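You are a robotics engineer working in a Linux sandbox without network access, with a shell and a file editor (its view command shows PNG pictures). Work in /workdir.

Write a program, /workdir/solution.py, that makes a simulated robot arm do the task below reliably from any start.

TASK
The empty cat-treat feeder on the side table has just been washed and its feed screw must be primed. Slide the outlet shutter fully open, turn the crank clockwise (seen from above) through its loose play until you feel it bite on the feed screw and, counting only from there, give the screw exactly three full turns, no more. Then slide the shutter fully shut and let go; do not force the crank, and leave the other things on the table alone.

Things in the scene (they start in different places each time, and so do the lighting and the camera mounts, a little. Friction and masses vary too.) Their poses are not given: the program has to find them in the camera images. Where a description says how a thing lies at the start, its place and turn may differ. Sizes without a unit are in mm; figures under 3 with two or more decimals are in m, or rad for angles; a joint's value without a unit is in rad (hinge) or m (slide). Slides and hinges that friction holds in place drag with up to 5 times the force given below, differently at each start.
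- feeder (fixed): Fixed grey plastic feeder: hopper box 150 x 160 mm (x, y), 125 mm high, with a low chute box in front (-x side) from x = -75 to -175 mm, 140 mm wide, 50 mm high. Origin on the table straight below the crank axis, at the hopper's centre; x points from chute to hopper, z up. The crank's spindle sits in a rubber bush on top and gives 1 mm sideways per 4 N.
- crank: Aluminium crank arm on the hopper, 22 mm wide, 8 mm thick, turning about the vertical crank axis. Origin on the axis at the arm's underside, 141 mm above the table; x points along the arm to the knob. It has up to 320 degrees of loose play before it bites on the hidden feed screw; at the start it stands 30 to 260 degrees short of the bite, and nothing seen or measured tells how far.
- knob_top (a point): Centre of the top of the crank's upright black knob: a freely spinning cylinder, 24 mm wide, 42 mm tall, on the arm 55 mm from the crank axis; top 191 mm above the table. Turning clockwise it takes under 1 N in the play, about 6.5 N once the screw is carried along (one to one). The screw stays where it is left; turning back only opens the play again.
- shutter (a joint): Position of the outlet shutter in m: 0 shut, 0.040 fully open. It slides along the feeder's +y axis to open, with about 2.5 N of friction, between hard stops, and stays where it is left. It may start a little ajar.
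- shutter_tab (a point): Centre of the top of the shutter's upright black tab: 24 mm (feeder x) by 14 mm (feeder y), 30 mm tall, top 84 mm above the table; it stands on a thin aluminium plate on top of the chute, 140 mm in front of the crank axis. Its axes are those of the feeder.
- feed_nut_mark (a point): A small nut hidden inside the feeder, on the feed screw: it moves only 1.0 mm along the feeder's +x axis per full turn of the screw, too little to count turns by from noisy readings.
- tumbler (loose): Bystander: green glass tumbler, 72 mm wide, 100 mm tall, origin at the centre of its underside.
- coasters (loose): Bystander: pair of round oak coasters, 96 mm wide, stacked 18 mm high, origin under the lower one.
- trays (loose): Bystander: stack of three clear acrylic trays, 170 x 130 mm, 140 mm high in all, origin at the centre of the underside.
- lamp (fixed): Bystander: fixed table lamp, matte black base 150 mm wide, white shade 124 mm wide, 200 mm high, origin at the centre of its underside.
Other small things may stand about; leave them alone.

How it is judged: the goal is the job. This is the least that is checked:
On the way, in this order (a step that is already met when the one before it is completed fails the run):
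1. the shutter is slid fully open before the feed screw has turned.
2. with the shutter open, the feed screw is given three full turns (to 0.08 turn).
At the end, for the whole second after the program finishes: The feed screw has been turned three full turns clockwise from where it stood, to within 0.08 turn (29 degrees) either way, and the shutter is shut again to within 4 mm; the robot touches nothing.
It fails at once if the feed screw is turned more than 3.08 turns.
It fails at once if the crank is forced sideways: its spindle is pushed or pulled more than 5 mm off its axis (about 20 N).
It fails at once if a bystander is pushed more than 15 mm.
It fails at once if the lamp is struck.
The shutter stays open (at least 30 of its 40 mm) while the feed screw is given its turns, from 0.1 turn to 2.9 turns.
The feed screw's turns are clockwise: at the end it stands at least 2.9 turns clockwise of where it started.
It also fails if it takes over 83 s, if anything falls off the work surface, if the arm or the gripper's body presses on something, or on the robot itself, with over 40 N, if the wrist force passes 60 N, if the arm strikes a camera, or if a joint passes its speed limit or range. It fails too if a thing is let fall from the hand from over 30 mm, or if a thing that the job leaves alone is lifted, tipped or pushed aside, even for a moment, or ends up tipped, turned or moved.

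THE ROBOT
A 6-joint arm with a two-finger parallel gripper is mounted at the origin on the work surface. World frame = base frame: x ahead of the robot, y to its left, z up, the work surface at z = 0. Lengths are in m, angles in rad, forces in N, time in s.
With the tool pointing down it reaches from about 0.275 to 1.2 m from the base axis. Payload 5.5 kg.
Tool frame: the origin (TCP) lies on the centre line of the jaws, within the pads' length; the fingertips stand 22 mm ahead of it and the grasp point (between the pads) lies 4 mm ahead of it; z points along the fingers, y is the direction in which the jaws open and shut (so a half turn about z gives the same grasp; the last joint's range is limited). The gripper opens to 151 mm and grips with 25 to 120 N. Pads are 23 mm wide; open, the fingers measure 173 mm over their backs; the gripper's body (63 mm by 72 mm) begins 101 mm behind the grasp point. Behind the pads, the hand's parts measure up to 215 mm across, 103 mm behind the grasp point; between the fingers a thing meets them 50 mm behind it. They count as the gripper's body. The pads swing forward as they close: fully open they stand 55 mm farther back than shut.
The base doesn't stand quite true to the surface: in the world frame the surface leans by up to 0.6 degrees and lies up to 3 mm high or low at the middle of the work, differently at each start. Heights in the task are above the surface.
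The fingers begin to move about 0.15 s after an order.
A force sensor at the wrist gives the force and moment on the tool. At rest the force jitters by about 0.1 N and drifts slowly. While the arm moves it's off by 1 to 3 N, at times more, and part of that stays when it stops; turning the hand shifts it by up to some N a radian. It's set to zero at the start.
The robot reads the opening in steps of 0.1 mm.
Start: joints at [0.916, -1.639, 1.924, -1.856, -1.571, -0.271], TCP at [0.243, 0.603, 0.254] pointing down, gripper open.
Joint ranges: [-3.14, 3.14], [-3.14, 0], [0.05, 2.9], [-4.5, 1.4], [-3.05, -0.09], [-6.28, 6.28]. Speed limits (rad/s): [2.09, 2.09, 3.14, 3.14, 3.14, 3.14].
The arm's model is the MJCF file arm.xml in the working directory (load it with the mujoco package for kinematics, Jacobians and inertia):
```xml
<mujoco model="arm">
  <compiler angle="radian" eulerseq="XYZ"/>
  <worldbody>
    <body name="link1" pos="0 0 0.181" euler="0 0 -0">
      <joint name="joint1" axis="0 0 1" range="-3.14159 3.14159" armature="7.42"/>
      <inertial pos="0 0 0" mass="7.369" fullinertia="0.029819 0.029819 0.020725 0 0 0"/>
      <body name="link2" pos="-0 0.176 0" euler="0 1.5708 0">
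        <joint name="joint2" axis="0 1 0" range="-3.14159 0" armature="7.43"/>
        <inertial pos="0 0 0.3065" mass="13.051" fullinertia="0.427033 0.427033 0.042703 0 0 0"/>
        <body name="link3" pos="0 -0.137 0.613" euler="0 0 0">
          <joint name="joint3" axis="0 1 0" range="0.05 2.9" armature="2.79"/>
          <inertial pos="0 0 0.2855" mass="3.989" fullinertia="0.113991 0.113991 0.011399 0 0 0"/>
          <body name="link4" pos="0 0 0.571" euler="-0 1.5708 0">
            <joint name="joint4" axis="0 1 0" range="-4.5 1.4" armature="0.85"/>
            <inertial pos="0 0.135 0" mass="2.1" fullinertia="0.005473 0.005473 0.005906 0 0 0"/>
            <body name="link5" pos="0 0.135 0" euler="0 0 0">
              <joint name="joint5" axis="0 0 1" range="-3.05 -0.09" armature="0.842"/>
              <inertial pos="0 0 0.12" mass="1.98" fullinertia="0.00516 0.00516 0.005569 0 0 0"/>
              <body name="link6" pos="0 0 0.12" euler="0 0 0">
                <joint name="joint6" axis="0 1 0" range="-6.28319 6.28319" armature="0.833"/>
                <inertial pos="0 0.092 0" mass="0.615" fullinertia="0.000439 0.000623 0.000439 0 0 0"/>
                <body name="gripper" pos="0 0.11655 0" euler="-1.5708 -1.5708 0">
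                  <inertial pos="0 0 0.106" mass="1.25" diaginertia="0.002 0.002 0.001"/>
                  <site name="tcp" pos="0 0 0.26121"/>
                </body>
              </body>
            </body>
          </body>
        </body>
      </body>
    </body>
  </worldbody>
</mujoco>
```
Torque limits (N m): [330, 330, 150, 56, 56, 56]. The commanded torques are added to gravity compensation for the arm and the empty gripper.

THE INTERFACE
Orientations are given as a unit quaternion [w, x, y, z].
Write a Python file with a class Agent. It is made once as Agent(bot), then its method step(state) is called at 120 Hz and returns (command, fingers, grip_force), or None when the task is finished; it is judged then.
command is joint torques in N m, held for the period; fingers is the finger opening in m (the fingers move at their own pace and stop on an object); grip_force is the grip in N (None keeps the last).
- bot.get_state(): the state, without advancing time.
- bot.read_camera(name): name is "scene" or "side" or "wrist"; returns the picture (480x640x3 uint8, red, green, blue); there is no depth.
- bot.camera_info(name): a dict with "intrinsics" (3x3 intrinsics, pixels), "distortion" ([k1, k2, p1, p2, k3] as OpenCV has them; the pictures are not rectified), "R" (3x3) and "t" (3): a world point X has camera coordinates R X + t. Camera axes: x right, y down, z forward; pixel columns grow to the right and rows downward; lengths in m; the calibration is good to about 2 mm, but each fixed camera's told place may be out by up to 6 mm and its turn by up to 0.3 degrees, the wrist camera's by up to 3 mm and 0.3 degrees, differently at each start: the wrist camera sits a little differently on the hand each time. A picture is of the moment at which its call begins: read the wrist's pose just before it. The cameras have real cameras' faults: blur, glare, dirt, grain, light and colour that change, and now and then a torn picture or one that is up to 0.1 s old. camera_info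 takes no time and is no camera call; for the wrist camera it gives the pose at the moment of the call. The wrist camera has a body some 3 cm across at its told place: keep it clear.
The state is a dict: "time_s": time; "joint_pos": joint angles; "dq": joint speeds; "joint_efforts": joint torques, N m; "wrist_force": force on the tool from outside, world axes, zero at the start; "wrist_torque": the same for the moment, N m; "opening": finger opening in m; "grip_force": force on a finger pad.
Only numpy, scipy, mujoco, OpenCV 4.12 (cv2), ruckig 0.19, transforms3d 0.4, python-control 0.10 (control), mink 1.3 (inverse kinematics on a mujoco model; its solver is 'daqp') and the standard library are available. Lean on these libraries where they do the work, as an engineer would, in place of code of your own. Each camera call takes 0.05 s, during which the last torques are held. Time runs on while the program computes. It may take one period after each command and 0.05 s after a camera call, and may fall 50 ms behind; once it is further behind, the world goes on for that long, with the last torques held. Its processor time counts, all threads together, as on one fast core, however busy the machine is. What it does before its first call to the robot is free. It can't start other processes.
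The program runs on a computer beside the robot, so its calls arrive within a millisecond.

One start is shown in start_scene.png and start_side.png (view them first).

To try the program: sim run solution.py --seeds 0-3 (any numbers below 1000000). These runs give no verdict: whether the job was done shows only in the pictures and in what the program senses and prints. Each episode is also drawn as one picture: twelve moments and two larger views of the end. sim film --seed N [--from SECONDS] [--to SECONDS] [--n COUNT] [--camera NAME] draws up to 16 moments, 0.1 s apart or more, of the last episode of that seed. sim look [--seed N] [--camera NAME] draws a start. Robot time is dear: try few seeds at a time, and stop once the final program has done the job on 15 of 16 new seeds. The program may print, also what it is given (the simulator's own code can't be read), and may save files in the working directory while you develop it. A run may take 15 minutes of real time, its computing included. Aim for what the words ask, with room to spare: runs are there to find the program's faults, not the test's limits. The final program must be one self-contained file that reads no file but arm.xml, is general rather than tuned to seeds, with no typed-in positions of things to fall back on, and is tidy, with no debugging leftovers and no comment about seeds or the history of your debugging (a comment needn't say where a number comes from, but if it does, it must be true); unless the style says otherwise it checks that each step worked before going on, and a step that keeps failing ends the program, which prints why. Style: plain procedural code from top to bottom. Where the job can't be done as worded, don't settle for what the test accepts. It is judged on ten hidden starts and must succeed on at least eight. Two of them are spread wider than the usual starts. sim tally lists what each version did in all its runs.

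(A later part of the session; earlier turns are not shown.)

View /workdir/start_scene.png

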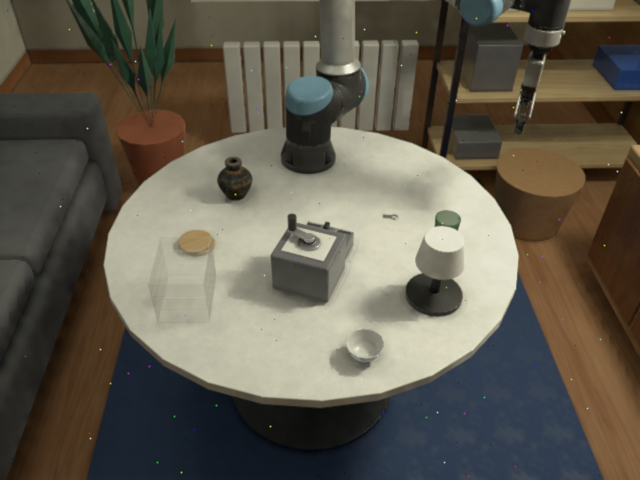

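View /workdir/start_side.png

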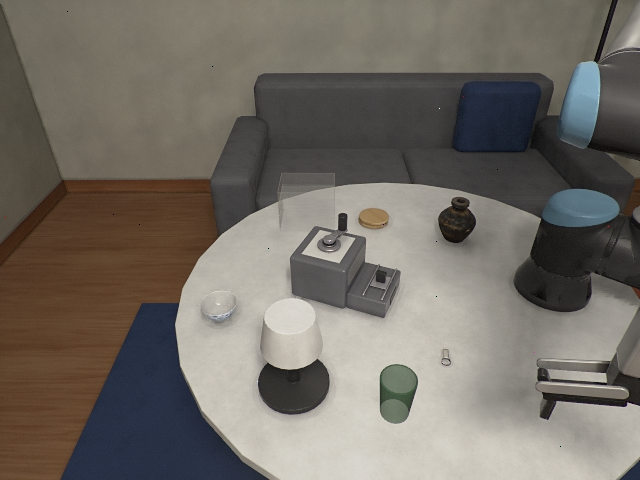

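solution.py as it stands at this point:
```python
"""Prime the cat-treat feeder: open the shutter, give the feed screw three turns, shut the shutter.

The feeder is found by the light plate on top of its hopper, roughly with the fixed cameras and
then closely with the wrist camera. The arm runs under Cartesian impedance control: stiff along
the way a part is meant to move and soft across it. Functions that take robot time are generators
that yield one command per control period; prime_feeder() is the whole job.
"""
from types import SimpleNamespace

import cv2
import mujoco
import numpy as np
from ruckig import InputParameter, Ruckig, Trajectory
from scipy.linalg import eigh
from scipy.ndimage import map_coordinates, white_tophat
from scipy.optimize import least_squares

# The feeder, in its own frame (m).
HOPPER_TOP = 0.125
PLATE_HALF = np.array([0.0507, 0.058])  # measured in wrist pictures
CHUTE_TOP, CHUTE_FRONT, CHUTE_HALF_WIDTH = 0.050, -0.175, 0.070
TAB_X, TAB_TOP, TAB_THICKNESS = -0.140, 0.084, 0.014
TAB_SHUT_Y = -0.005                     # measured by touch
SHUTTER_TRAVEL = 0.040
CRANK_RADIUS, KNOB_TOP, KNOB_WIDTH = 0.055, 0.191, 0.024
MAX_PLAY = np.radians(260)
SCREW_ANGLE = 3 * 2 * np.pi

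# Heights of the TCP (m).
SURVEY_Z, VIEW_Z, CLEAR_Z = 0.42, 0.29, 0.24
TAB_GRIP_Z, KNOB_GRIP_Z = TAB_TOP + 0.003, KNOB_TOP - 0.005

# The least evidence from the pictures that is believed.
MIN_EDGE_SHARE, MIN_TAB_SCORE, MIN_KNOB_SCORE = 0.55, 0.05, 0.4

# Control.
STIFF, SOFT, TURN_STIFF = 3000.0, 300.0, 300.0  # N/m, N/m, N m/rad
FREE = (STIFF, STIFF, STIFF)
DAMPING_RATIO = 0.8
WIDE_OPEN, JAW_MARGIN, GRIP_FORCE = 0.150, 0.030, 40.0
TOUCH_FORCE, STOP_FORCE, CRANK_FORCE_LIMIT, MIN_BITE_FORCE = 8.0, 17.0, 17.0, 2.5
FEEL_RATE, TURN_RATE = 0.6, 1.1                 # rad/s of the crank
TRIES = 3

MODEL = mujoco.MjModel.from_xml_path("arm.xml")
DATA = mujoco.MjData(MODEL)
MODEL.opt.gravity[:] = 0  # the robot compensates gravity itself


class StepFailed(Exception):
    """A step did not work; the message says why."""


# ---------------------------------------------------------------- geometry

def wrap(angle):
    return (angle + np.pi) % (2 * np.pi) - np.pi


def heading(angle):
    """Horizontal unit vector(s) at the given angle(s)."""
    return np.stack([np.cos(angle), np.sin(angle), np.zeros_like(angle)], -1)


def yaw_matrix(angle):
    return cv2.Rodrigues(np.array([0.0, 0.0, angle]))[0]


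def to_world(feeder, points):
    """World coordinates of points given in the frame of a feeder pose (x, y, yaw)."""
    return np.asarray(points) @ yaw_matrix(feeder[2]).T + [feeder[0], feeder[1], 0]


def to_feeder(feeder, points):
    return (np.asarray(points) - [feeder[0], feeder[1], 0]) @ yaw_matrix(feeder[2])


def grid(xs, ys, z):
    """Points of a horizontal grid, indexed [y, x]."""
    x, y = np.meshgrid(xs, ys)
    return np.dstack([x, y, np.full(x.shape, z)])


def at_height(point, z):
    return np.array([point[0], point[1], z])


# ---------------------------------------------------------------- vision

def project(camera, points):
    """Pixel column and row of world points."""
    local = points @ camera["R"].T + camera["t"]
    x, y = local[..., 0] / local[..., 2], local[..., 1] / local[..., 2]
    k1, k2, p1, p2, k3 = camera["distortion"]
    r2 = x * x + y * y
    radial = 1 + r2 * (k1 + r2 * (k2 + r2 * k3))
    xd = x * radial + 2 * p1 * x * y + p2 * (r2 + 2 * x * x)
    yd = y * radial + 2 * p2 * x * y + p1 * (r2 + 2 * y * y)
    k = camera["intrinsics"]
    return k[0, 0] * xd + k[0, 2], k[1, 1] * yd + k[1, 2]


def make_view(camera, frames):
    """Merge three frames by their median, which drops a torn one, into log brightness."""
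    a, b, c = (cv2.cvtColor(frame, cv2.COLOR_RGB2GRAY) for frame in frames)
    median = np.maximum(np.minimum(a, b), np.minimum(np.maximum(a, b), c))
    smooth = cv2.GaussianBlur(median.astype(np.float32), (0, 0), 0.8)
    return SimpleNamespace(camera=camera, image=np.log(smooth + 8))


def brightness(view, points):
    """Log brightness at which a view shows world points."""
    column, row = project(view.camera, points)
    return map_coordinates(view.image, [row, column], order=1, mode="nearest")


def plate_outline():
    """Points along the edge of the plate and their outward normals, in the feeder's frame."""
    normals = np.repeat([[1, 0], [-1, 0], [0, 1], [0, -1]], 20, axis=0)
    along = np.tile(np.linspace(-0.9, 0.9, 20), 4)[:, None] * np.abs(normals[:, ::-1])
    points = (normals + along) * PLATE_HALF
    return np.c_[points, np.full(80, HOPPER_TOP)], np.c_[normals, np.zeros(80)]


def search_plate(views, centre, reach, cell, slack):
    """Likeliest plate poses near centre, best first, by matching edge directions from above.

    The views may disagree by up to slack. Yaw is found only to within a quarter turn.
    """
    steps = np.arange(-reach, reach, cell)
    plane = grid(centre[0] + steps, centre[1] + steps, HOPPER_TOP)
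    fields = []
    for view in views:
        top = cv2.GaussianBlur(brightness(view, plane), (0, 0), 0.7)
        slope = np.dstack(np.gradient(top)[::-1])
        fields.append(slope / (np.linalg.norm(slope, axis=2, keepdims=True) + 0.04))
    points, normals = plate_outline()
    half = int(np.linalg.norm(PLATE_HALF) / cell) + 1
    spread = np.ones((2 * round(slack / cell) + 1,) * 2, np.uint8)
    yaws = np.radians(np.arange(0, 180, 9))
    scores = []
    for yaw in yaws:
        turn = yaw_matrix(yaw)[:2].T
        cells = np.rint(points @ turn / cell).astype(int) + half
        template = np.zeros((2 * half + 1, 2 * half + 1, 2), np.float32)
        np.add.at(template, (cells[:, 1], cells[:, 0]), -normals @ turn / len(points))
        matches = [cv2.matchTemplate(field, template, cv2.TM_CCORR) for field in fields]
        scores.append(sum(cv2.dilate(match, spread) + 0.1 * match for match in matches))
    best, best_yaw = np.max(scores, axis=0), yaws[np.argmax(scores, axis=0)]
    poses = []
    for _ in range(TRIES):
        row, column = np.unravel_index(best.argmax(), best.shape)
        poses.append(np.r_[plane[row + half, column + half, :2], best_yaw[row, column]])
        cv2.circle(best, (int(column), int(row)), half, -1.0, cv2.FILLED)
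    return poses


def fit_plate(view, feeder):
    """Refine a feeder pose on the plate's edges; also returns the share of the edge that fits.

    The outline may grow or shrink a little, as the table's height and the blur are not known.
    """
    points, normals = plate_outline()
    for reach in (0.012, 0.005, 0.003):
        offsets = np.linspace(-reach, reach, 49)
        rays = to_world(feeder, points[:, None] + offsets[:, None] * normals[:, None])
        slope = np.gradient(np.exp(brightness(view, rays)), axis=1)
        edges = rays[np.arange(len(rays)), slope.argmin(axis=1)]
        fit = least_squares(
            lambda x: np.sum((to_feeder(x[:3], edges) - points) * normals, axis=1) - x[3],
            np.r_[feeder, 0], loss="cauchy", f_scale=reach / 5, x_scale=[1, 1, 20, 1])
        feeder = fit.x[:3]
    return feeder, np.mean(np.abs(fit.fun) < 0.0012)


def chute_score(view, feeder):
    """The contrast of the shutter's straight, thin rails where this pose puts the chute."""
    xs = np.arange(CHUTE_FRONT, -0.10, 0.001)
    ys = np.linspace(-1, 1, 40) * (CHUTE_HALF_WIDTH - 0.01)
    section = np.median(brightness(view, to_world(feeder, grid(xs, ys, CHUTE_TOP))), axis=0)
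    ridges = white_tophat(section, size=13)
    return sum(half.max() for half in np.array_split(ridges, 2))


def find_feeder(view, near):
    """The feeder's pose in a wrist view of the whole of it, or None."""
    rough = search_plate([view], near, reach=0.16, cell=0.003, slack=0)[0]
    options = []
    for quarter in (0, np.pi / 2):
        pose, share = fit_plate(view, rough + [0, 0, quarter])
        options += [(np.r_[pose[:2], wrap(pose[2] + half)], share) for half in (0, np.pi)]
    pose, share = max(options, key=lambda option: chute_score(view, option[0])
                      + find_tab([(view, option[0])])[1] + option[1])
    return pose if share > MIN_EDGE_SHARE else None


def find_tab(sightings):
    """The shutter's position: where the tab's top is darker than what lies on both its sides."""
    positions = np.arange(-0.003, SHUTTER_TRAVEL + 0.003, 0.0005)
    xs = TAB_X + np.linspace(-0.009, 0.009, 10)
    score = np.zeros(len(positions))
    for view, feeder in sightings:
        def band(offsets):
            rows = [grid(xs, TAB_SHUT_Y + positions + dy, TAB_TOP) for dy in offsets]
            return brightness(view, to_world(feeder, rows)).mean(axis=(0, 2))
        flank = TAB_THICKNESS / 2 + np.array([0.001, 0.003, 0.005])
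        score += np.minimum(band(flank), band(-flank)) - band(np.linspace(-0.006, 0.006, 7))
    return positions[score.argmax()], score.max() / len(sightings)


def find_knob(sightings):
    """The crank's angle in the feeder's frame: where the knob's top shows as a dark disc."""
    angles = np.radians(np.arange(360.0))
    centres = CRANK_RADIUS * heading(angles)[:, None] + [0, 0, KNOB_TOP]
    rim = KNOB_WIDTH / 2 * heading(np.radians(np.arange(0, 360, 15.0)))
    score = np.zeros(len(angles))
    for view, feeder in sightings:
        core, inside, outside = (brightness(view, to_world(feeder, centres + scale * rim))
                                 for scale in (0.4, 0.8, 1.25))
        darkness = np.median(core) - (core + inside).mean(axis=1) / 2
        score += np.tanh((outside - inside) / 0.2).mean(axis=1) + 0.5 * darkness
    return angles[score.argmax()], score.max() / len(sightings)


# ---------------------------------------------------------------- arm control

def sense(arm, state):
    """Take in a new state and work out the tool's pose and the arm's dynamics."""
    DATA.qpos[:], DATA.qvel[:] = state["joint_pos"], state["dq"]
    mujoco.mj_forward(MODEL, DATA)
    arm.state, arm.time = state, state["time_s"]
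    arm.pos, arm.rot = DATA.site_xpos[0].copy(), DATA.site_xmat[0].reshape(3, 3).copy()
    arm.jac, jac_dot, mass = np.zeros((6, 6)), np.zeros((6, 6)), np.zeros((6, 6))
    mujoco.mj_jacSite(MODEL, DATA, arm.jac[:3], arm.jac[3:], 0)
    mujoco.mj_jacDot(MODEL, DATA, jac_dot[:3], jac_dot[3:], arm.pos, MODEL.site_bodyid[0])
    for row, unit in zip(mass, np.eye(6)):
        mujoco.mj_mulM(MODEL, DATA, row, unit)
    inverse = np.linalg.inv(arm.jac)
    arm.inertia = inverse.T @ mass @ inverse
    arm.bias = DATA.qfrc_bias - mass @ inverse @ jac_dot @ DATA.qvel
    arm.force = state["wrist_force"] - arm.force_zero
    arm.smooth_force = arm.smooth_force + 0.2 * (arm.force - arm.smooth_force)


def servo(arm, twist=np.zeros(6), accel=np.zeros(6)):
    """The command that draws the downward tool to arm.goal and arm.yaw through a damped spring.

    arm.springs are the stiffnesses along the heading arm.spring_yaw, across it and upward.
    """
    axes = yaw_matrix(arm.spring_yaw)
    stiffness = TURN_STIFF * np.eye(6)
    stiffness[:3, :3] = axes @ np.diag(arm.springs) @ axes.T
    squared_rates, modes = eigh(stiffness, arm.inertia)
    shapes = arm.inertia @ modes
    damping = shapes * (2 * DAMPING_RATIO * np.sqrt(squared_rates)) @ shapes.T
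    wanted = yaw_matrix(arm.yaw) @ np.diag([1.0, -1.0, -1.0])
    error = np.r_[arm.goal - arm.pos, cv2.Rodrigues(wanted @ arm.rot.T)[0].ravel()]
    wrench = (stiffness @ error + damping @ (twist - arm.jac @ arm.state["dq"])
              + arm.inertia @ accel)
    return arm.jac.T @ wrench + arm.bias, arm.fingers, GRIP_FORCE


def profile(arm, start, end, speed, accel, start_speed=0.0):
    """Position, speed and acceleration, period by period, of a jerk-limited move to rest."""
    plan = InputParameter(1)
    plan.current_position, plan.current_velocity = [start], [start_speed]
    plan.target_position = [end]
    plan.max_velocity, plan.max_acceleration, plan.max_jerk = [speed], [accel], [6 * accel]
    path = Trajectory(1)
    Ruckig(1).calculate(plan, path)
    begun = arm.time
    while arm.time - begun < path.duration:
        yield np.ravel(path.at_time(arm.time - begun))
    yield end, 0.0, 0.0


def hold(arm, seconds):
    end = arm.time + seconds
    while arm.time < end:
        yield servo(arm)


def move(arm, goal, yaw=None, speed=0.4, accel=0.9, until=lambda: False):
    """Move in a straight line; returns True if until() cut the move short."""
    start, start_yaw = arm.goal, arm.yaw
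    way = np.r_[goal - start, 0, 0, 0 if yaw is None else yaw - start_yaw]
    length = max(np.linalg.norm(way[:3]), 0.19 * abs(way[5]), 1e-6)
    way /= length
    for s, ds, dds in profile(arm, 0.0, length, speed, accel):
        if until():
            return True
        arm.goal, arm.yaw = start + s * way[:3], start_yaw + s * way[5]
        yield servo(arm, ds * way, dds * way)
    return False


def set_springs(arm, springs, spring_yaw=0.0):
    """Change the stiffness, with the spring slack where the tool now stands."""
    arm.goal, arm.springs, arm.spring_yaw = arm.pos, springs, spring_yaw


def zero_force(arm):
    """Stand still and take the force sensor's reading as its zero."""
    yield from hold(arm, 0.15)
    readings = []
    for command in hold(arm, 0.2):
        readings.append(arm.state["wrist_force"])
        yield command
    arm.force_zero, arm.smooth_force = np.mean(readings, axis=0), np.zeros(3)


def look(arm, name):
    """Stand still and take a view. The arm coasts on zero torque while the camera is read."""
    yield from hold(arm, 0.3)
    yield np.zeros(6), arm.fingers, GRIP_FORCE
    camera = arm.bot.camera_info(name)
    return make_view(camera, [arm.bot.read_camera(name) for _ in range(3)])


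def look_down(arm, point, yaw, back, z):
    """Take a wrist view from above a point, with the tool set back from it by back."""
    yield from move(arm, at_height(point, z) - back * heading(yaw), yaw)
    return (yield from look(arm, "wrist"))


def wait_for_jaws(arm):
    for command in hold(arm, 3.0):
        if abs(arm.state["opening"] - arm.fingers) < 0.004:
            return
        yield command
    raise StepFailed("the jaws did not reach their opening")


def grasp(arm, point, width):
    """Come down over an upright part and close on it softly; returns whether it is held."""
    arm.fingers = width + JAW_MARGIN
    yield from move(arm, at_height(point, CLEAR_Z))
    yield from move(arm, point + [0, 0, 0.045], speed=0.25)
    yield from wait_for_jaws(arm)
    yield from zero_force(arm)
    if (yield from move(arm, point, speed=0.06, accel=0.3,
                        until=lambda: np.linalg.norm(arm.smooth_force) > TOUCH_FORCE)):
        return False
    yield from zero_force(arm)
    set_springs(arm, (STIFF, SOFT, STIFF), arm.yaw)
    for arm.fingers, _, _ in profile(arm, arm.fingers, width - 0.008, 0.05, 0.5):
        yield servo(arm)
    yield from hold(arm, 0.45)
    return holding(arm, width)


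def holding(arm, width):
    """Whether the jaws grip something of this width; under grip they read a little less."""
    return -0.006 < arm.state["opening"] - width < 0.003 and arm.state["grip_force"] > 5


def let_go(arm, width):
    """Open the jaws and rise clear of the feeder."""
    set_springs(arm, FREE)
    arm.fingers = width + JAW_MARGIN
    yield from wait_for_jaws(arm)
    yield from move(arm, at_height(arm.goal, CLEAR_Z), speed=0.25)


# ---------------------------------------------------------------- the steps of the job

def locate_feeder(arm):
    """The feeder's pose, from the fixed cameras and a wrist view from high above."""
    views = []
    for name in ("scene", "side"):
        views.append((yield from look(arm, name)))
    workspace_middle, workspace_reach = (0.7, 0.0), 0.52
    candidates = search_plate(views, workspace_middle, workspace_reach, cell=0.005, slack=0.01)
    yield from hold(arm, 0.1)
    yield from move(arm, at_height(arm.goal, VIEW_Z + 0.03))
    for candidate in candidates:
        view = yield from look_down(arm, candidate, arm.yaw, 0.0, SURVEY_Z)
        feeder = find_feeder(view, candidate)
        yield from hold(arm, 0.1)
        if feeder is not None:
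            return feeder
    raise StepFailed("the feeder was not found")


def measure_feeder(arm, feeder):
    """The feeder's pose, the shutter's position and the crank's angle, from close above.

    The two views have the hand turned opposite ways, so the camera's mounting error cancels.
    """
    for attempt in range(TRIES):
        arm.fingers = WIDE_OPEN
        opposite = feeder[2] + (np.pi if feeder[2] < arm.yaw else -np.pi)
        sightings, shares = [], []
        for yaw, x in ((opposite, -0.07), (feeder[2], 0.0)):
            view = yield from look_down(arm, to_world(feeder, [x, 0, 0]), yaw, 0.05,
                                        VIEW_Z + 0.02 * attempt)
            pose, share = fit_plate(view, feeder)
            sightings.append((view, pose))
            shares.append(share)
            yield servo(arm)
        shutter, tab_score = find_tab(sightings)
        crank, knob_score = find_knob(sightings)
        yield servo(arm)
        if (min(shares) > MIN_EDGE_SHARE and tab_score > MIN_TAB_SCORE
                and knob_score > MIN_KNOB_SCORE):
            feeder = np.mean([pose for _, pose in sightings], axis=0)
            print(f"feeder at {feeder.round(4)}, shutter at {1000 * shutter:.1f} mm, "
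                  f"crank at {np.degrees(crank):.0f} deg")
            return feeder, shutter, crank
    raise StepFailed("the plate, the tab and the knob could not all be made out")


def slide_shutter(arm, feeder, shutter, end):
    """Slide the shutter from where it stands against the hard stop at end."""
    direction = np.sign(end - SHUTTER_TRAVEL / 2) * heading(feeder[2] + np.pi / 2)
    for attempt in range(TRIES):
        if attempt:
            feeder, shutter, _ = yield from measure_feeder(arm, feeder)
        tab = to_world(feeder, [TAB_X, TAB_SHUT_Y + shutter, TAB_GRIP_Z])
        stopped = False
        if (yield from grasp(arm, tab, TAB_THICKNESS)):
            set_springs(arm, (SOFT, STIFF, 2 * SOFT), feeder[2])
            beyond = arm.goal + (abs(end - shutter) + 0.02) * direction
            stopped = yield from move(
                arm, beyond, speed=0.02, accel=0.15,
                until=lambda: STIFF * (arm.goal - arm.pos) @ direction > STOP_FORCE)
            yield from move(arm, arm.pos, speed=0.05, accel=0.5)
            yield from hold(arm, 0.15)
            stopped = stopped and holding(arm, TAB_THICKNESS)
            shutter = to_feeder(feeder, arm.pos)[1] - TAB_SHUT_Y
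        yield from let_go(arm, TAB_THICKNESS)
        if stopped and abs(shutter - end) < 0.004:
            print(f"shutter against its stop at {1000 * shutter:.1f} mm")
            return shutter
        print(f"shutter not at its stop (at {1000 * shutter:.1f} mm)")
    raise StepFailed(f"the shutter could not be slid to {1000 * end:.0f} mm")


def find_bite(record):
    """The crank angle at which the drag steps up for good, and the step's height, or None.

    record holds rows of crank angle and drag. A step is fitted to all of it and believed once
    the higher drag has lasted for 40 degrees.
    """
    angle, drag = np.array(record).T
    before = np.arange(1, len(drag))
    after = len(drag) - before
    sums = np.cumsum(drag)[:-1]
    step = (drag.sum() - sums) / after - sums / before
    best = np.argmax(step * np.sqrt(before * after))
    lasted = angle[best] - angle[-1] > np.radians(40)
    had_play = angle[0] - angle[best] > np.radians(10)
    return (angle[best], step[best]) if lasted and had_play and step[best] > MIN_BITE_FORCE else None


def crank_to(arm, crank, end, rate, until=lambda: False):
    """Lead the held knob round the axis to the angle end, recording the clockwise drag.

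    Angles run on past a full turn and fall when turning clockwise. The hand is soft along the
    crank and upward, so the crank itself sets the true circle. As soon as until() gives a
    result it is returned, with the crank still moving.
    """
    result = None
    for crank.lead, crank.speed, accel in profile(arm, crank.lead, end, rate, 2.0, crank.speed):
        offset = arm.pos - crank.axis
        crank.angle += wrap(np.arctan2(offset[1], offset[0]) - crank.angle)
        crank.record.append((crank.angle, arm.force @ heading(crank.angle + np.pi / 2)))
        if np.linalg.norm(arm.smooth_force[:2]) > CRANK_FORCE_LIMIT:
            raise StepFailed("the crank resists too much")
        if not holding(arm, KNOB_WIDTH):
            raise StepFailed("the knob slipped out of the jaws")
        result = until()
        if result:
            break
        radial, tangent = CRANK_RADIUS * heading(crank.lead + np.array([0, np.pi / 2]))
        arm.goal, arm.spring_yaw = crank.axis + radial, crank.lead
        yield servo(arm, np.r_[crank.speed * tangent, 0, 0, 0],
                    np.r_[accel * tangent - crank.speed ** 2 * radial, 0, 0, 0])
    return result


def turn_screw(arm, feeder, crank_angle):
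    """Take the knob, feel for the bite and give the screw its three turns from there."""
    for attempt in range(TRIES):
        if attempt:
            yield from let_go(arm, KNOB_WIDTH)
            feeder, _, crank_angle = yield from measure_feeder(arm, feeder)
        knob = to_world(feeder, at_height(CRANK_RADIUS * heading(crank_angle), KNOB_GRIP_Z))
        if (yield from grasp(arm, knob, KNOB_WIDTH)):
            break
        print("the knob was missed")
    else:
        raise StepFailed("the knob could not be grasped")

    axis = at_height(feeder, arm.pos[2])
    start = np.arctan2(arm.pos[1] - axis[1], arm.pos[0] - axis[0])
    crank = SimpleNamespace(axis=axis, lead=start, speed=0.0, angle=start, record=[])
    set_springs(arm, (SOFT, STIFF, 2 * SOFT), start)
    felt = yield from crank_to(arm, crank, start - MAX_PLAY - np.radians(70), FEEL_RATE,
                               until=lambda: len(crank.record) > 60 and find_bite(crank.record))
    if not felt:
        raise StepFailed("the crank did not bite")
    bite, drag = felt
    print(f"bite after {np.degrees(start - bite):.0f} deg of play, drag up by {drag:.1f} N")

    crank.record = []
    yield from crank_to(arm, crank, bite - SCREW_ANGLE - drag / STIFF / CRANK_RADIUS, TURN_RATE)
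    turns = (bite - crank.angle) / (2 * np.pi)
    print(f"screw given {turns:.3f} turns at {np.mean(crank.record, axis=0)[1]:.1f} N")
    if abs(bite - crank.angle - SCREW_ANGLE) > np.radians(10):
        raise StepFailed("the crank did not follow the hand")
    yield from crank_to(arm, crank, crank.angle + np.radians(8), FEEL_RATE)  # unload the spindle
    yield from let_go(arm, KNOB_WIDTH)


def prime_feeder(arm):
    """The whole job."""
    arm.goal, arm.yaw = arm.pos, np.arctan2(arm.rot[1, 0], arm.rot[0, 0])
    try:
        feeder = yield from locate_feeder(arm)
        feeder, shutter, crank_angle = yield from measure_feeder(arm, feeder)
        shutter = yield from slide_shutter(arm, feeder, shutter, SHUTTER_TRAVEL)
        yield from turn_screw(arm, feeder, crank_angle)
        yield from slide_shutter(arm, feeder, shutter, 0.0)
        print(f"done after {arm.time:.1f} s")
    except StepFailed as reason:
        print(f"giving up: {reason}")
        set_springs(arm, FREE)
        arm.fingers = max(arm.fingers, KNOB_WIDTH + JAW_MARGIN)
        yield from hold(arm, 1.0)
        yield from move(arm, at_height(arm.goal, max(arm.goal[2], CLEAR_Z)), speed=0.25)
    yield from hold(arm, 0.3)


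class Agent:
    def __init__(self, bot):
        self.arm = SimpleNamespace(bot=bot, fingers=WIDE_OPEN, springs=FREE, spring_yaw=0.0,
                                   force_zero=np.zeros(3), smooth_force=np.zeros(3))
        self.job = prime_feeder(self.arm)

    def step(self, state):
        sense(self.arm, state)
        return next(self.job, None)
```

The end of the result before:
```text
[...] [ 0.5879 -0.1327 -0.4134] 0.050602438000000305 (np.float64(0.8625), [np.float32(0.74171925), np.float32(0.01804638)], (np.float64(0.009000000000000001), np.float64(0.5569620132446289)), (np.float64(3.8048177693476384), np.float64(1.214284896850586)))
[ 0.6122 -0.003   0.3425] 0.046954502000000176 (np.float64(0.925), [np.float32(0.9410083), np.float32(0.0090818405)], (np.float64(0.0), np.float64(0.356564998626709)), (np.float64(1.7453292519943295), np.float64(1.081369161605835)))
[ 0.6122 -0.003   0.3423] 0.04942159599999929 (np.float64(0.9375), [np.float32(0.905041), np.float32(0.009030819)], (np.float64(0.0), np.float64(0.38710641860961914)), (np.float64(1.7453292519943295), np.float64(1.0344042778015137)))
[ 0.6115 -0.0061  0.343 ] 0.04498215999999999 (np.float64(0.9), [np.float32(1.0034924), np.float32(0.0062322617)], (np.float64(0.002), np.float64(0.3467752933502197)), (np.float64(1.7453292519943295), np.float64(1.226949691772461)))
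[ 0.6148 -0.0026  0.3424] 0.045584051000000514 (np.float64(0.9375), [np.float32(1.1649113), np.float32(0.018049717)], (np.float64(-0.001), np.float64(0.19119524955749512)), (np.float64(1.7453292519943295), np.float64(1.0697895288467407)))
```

```bash
cd /workdir; python3 - <<'E'
s=open('solution.py').read()
def rep(a,b):
    global s
    assert s.count(a)==1,a
    s=s.replace(a,b)
rep("""WIDE_OPEN, JAW_MARGIN, GRIP_FORCE = 0.150, 0.030, 40.0
TOUCH_FORCE, STOP_FORCE, CRANK_FORCE_LIMIT, MIN_BITE_FORCE = 8.0, 17.0, 17.0, 2.5
FEEL_RATE, TURN_RATE = 0.6, 1.1                 # rad/s of the crank
TRIES = 3
""","""WIDE_OPEN, JAW_MARGIN = 0.150, 0.030            # m
FEEL_RATE, TURN_RATE = 0.6, 1.1                 # rad/s of the crank
TRIES = 3

# Forces (N).
GRIP_FORCE = 40.0
TOUCH_FORCE = 8.0         # the fingers have come down on something
STOP_FORCE = 17.0         # more than the shutter's worst drag, so it is at a stop
MIN_BITE_FORCE = 2.5      # the least rise in drag that counts as the bite
CRANK_FORCE_LIMIT = 16.0  # the spindle bears about 20
""")
rep("""    return (angle[best], step[best]) if lasted and had_play and step[best] > MIN_BITE_FORCE else None
""","""    if lasted and had_play and step[best] > MIN_BITE_FORCE:
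        return angle[best], step[best]
    return None
""")
rep("""    yield from crank_to(arm, crank, bite - SCREW_ANGLE - drag / STIFF / CRANK_RADIUS, TURN_RATE)
""","""    spring_lag = drag / STIFF / CRANK_RADIUS
    yield from crank_to(arm, crank, bite - SCREW_ANGLE - spring_lag, TURN_RATE)
""")
open('solution.py','w').write(s)
E
awk 'length>100' solution.py; sim run solution.py --seeds 100-105
```

```text
seed 100: ran (57.5 s)
  peaks (forces smoothed over 0.04 s; joint_speed as a share of its limit): {'wrist_N': 22.96, 'joint_speed': 0.67}
  printed:
    feeder at [ 0.6522 -0.0948 -0.7578], shutter at 1.0 mm, crank at 250 deg
    shutter against its stop at 39.8 mm
    bite after 105 deg of play, drag up by 6.0 N
    screw given 2.999 turns at 6.9 N
    shutter against its stop at -0.2 mm
    done after 55.9 s
seed 101: ran (56.16 s, 0.07 s of it while the program computed)
  peaks (forces smoothed over 0.04 s; joint_speed as a share of its limit): {'wrist_N': 22.37, 'joint_speed': 0.67}
  printed:
    feeder at [0.637  0.0854 0.4197], shutter at 0.0 mm, crank at 345 deg
    shutter against its stop at 39.9 mm
    bite after 36 deg of play, drag up by 6.0 N
    screw given 2.999 turns at 6.8 N
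    shutter against its stop at -0.2 mm
    done after 54.6 s
seed 102: ran (55.75 s, 0.07 s of it while the program computed)
  peaks (forces smoothed over 0.04 s; joint_speed as a share of its limit): {'wrist_N': 22.68, 'joint_speed': 0.67}
  printed:
    feeder at [0.5888 0.1586 0.4053], shutter at 0.5 mm, crank at 54 deg
    shutter against its stop at 40.3 mm
    bite after 32 deg of play, drag up by 5.9 N
    screw given 2.999 turns at 6.9 N
    shutter against its stop at 0.2 mm
    done after 54.1 s
seed 103: ran (57.98 s, 0.07 s of it while the program computed)
  peaks (forces smoothed over 0.04 s; joint_speed as a share of its limit): {'wrist_N': 23.02, 'joint_speed': 0.67}
  printed:
    feeder at [ 0.67   -0.035   0.7292], shutter at 2.5 mm, crank at 157 deg
    shutter against its stop at 39.7 mm
    bite after 100 deg of play, drag up by 6.2 N
    screw given 2.999 turns at 6.8 N
    shutter against its stop at -0.4 mm
    done after 56.4 s
seed 104: ran (57.43 s, 0.06 s of it while the program computed)
  peaks (forces smoothed over 0.04 s; joint_speed as a share of its limit): {'wrist_N': 23.2, 'joint_speed': 0.67}
  printed:
    feeder at [ 0.6367  0.1175 -0.5078], shutter at 5.0 mm, crank at 77 deg
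    shutter against its stop at 39.8 mm
    bite after 109 deg of play, drag up by 6.0 N
    screw given 2.999 turns at 6.9 N
    shutter against its stop at -0.2 mm
    done after 55.8 s
seed 105: ran (58.23 s, 0.05 s of it while the program computed)
  peaks (forces smoothed over 0.04 s; joint_speed as a share of its limit): {'wrist_N': 23.32, 'joint_speed': 0.67}
  printed:
    feeder at [0.5589 0.0541 0.2006], shutter at 0.5 mm, crank at 134 deg
    shutter against its stop at 40.6 mm
    bite after 121 deg of play, drag up by 6.0 N
    screw given 2.999 turns at 6.8 N
    shutter against its stop at 0.5 mm
    done after 56.6 s
seed 100 drawn, picture: /workdir/pics/film_30_100.png
seed 101 drawn, picture: /workdir/pics/film_30_101.png
seed 102 drawn, picture: /workdir/pics/film_30_102.png
seed 103 drawn, picture: /workdir/pics/film_30_103.png
seed 104 drawn, picture: /workdir/pics/film_30_104.png
seed 105 drawn, picture: /workdir/pics/film_30_105.png
6 run
```

```bash
cd /workdir; sim run solution.py --seeds 106-110; sim run solution.py --seeds 111-115
```

```text
seed 106: ran (60.51 s, 0.08 s of it while the program computed)
  peaks (forces smoothed over 0.04 s; joint_speed as a share of its limit): {'wrist_N': 22.5, 'joint_speed': 0.67}
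  printed:
    feeder at [ 0.6859 -0.0313 -0.2912], shutter at -1.5 mm, crank at 77 deg
    shutter against its stop at 40.0 mm
    bite after 191 deg of play, drag up by 6.3 N
    screw given 2.999 turns at 6.8 N
    shutter against its stop at -0.1 mm
    done after 58.9 s
seed 107: ran (61.03 s, 0.08 s of it while the program computed)
  peaks (forces smoothed over 0.04 s; joint_speed as a share of its limit): {'wrist_N': 22.03, 'joint_speed': 0.67}
  printed:
    feeder at [ 0.5667 -0.0157  0.1472], shutter at 4.0 mm, crank at 37 deg
    shutter against its stop at 40.0 mm
    bite after 223 deg of play, drag up by 5.9 N
    screw given 2.999 turns at 6.9 N
    shutter against its stop at -0.1 mm
    done after 59.4 s
seed 108: ran (59.33 s, 0.07 s of it while the program computed)
  peaks (forces smoothed over 0.04 s; joint_speed as a share of its limit): {'wrist_N': 22.38, 'joint_speed': 0.67}
  printed:
    feeder at [ 0.6513 -0.0538  0.0616], shutter at 3.5 mm, crank at 298 deg
    shutter against its stop at 39.5 mm
    bite after 157 deg of play, drag up by 6.4 N
    screw given 2.999 turns at 6.9 N
    shutter against its stop at -0.6 mm
    done after 57.7 s
seed 109: ran (58.0 s, 0.08 s of it while the program computed)
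  peaks (forces smoothed over 0.04 s; joint_speed as a share of its limit): {'wrist_N': 23.13, 'joint_speed': 0.67}
  printed:
    feeder at [ 0.5505  0.0555 -0.4735], shutter at 6.5 mm, crank at 137 deg
    shutter against its stop at 39.4 mm
    bite after 137 deg of play, drag up by 6.3 N
    screw given 2.999 turns at 6.9 N
    shutter against its stop at -0.6 mm
    done after 56.4 s
seed 110: ran (61.96 s, 0.09 s of it while the program computed)
  peaks (forces smoothed over 0.04 s; joint_speed as a share of its limit): {'wrist_N': 23.09, 'joint_speed': 0.67}
  printed:
    feeder at [ 0.5671 -0.1025  0.0613], shutter at 3.0 mm, crank at 308 deg
    shutter against its stop at 40.0 mm
    bite after 236 deg of play, drag up by 5.8 N
    screw given 2.999 turns at 6.9 N
    shutter against its stop at -0.1 mm
    done after 60.4 s
seed 106 drawn, picture: /workdir/pics/film_35_106.png
seed 107 drawn, picture: /workdir/pics/film_35_107.png
seed 108 drawn, picture: /workdir/pics/film_35_108.png
seed 109 drawn, picture: /workdir/pics/film_35_109.png
seed 110 drawn, picture: /workdir/pics/film_35_110.png
5 run
seed 111: ran (61.13 s, 0.07 s of it while the program computed)
  peaks (forces smoothed over 0.04 s; joint_speed as a share of its limit): {'wrist_N': 21.14, 'joint_speed': 0.67}
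  printed:
    feeder at [ 0.654  -0.1332  0.2749], shutter at 0.0 mm, crank at 11 deg
    shutter against its stop at 40.1 mm
    bite after 204 deg of play, drag up by 5.8 N
    screw given 2.999 turns at 6.9 N
    shutter against its stop at -0.1 mm
    done after 59.5 s
seed 112: ran (59.78 s, 0.07 s of it while the program computed)
  peaks (forces smoothed over 0.04 s; joint_speed as a share of its limit): {'wrist_N': 22.9, 'joint_speed': 0.67}
  printed:
    feeder at [ 0.6222  0.0823 -0.5034], shutter at 4.0 mm, crank at 102 deg
    shutter against its stop at 40.2 mm
    bite after 190 deg of play, drag up by 6.0 N
    screw given 2.999 turns at 6.8 N
    shutter against its stop at 0.1 mm
    done after 58.2 s
seed 113: ran (61.86 s, 0.06 s of it while the program computed)
  peaks (forces smoothed over 0.04 s; joint_speed as a share of its limit): {'wrist_N': 21.77, 'joint_speed': 0.66}
  printed:
    feeder at [ 0.5929 -0.059  -0.0991], shutter at 4.0 mm, crank at 132 deg
    shutter against its stop at 39.9 mm
    bite after 252 deg of play, drag up by 5.8 N
    screw given 2.999 turns at 6.8 N
    shutter against its stop at -0.2 mm
    done after 60.3 s
seed 114: ran (57.03 s, 0.05 s of it while the program computed)
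  peaks (forces smoothed over 0.04 s; joint_speed as a share of its limit): {'wrist_N': 22.79, 'joint_speed': 0.67}
  printed:
    feeder at [ 0.5851 -0.1756 -0.0108], shutter at -1.5 mm, crank at 60 deg
    shutter against its stop at 39.6 mm
    bite after 56 deg of play, drag up by 5.9 N
    screw given 2.999 turns at 6.9 N
    shutter against its stop at -0.5 mm
    done after 55.4 s
seed 115: ran (60.94 s, 0.06 s of it while the program computed)
  peaks (forces smoothed over 0.04 s; joint_speed as a share of its limit): {'wrist_N': 21.73, 'joint_speed': 0.67}
  printed:
    feeder at [ 0.6673 -0.0359 -0.1378], shutter at 2.0 mm, crank at 178 deg
    shutter against its stop at 39.6 mm
    bite after 212 deg of play, drag up by 5.6 N
    screw given 2.999 turns at 6.9 N
    shutter against its stop at -0.5 mm
    done after 59.3 s
seed 111 drawn, picture: /workdir/pics/film_40_111.png
seed 112 drawn, picture: /workdir/pics/film_40_112.png
seed 113 drawn, picture: /workdir/pics/film_40_113.png
seed 114 drawn, picture: /workdir/pics/film_40_114.png
seed 115 drawn, picture: /workdir/pics/film_40_115.png
5 run
```

```bash
cd /workdir; sim tally; python3 -c "
import cv2,glob,numpy as np
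F=sorted(glob.glob('pics/film_*_1[01][0-9].png'),key=lambda f:f[-7:]);print(len(F))
T=[cv2.resize(cv2.imread(f)[675:],None,fx=.5,fy=.5,interpolation=cv2.INTER_AREA) for f in F];T+=[T[0]*0]*2
cv2.imwrite('m.png',np.vstack([np.hstack(T[i:i+3]) for i in range(0,18,3)]))"; grep -n -i -E "seed|debug|pickle|open\(" solution.py
```

View /workdir/m.png

View /workdir/pics/film_30_102.png

```text
version 1, dev/info.py: 1 runs, on seeds 0; peak wrist force 0 N, highest fall 0 mm, largest shift of a thing to be left alone 0 mm
version 2, dev/base.py: 2 runs, on seeds 0-1; peak wrist force 2 N, highest fall 0 mm, largest shift of a thing to be left alone 0 mm
version 3, dev/fixed.py: 16 runs, on seeds 2-17; peak wrist force 0 N, highest fall 0 mm, largest shift of a thing to be left alone 0 mm
version 4, dev/run.py: 1 runs, on seeds 1; peak wrist force 20 N, highest fall 0 mm, largest shift of a thing to be left alone 0 mm
version 5, dev/run.py: 4 runs, on seeds 2,5,8,16; peak wrist force 28 N, highest fall 0 mm, largest shift of a thing to be left alone 0 mm
version 6, solution.py as it stands: 16 runs, on seeds 100-115; peak wrist force 23 N, highest fall 0 mm, largest shift of a thing to be left alone 0 mm
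16
```

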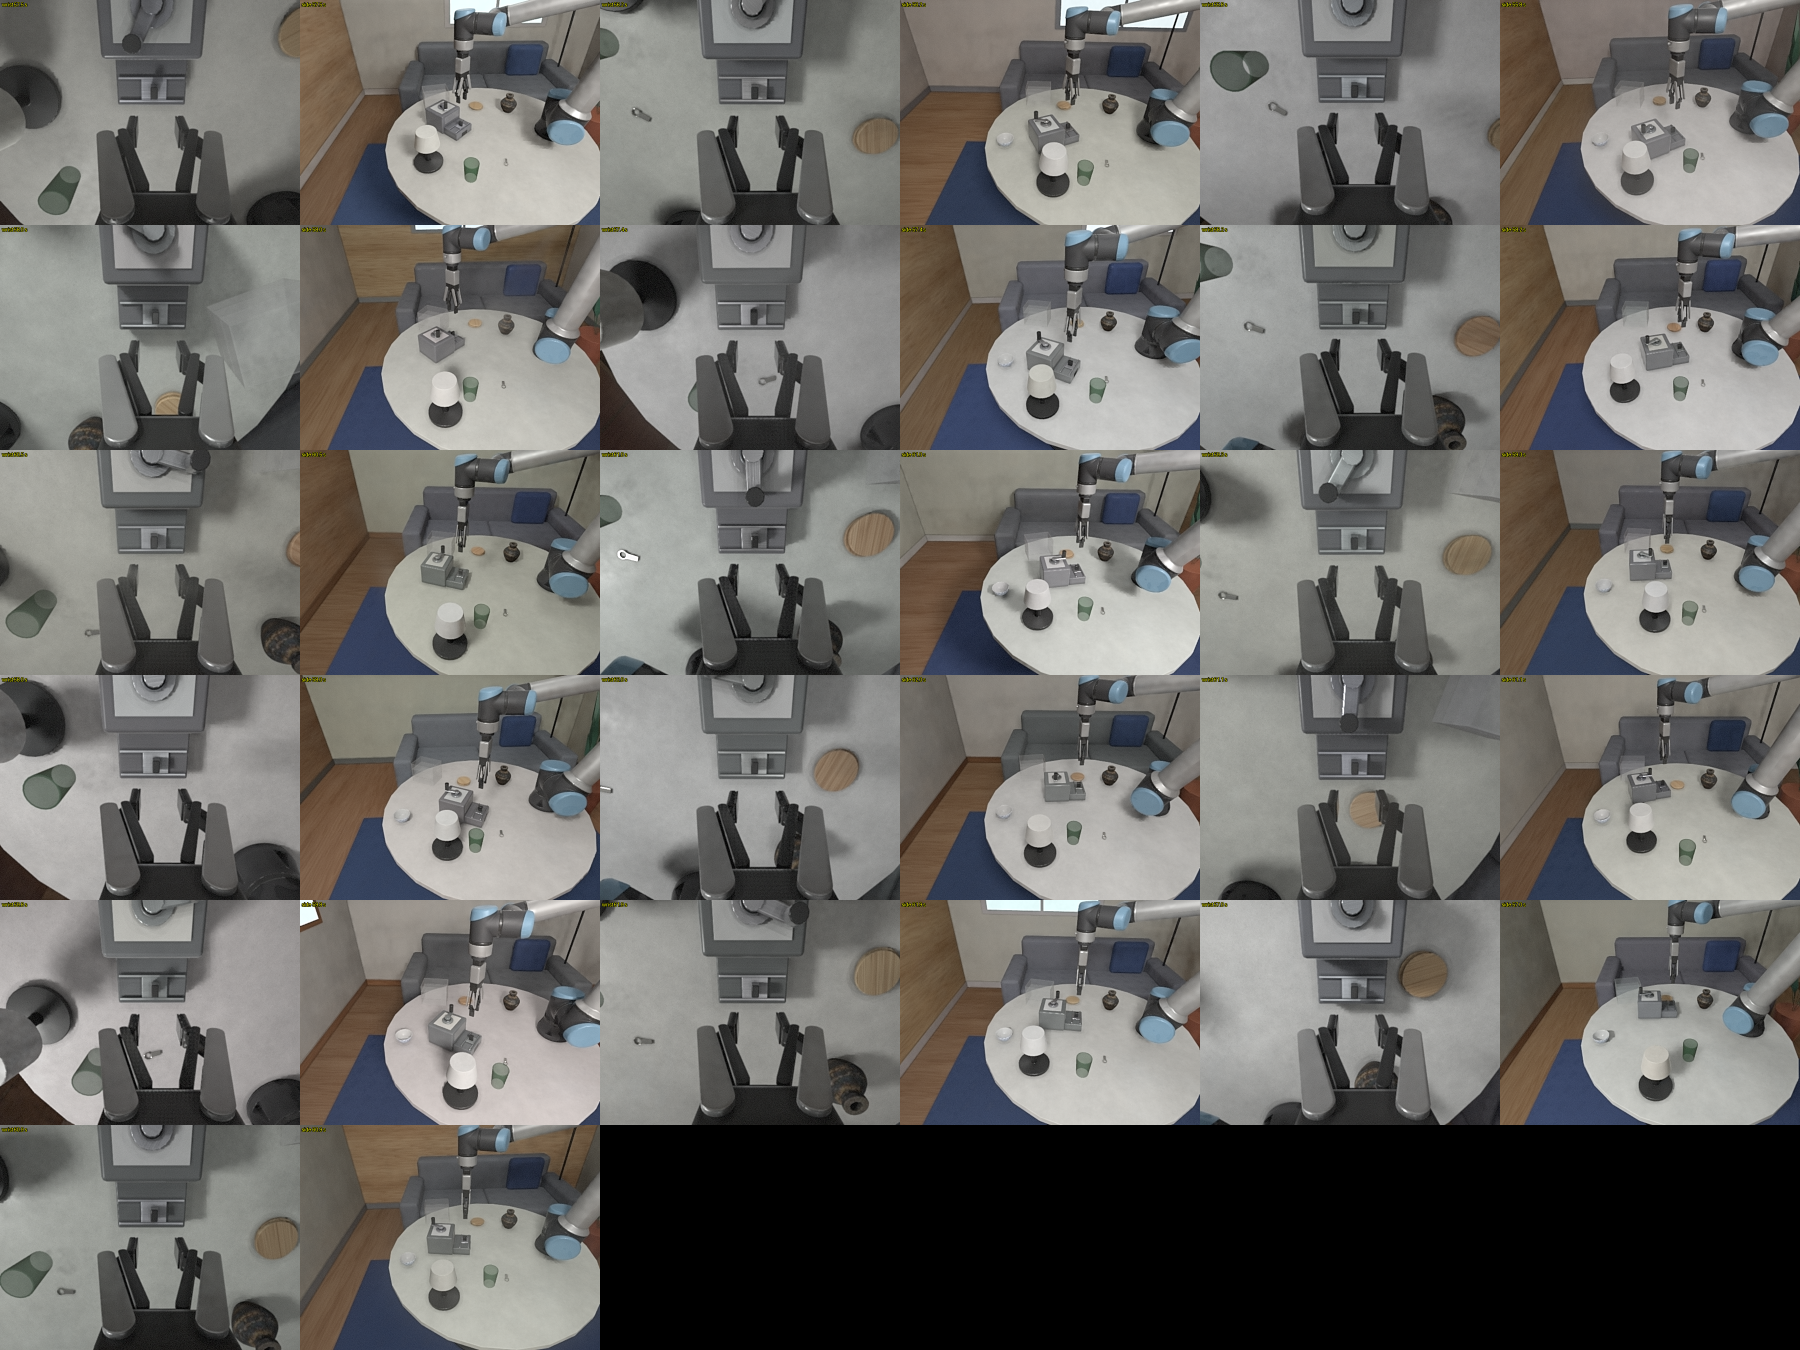

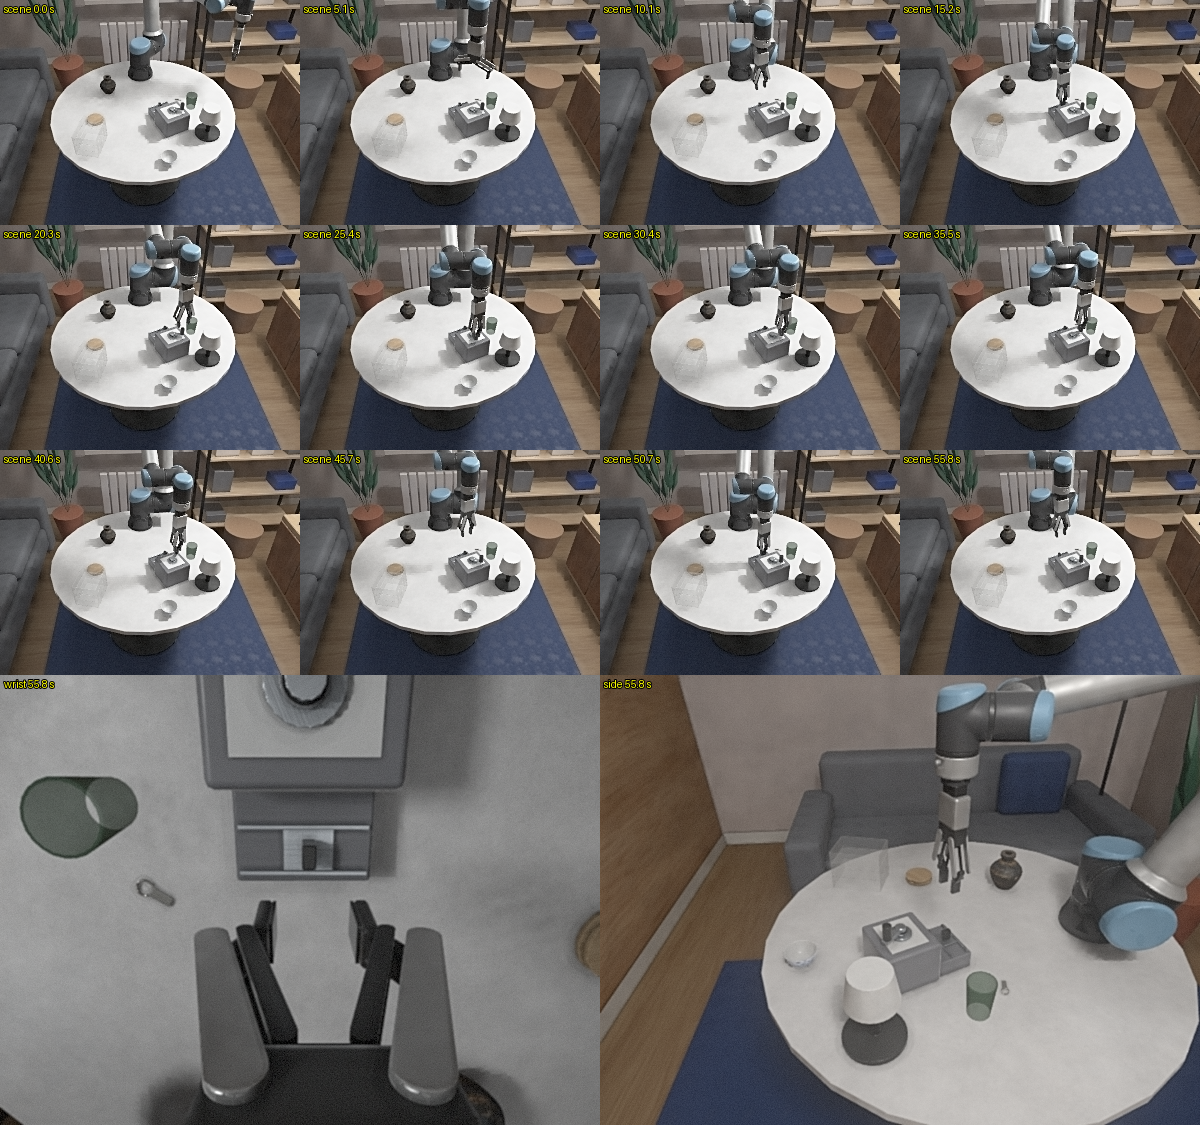

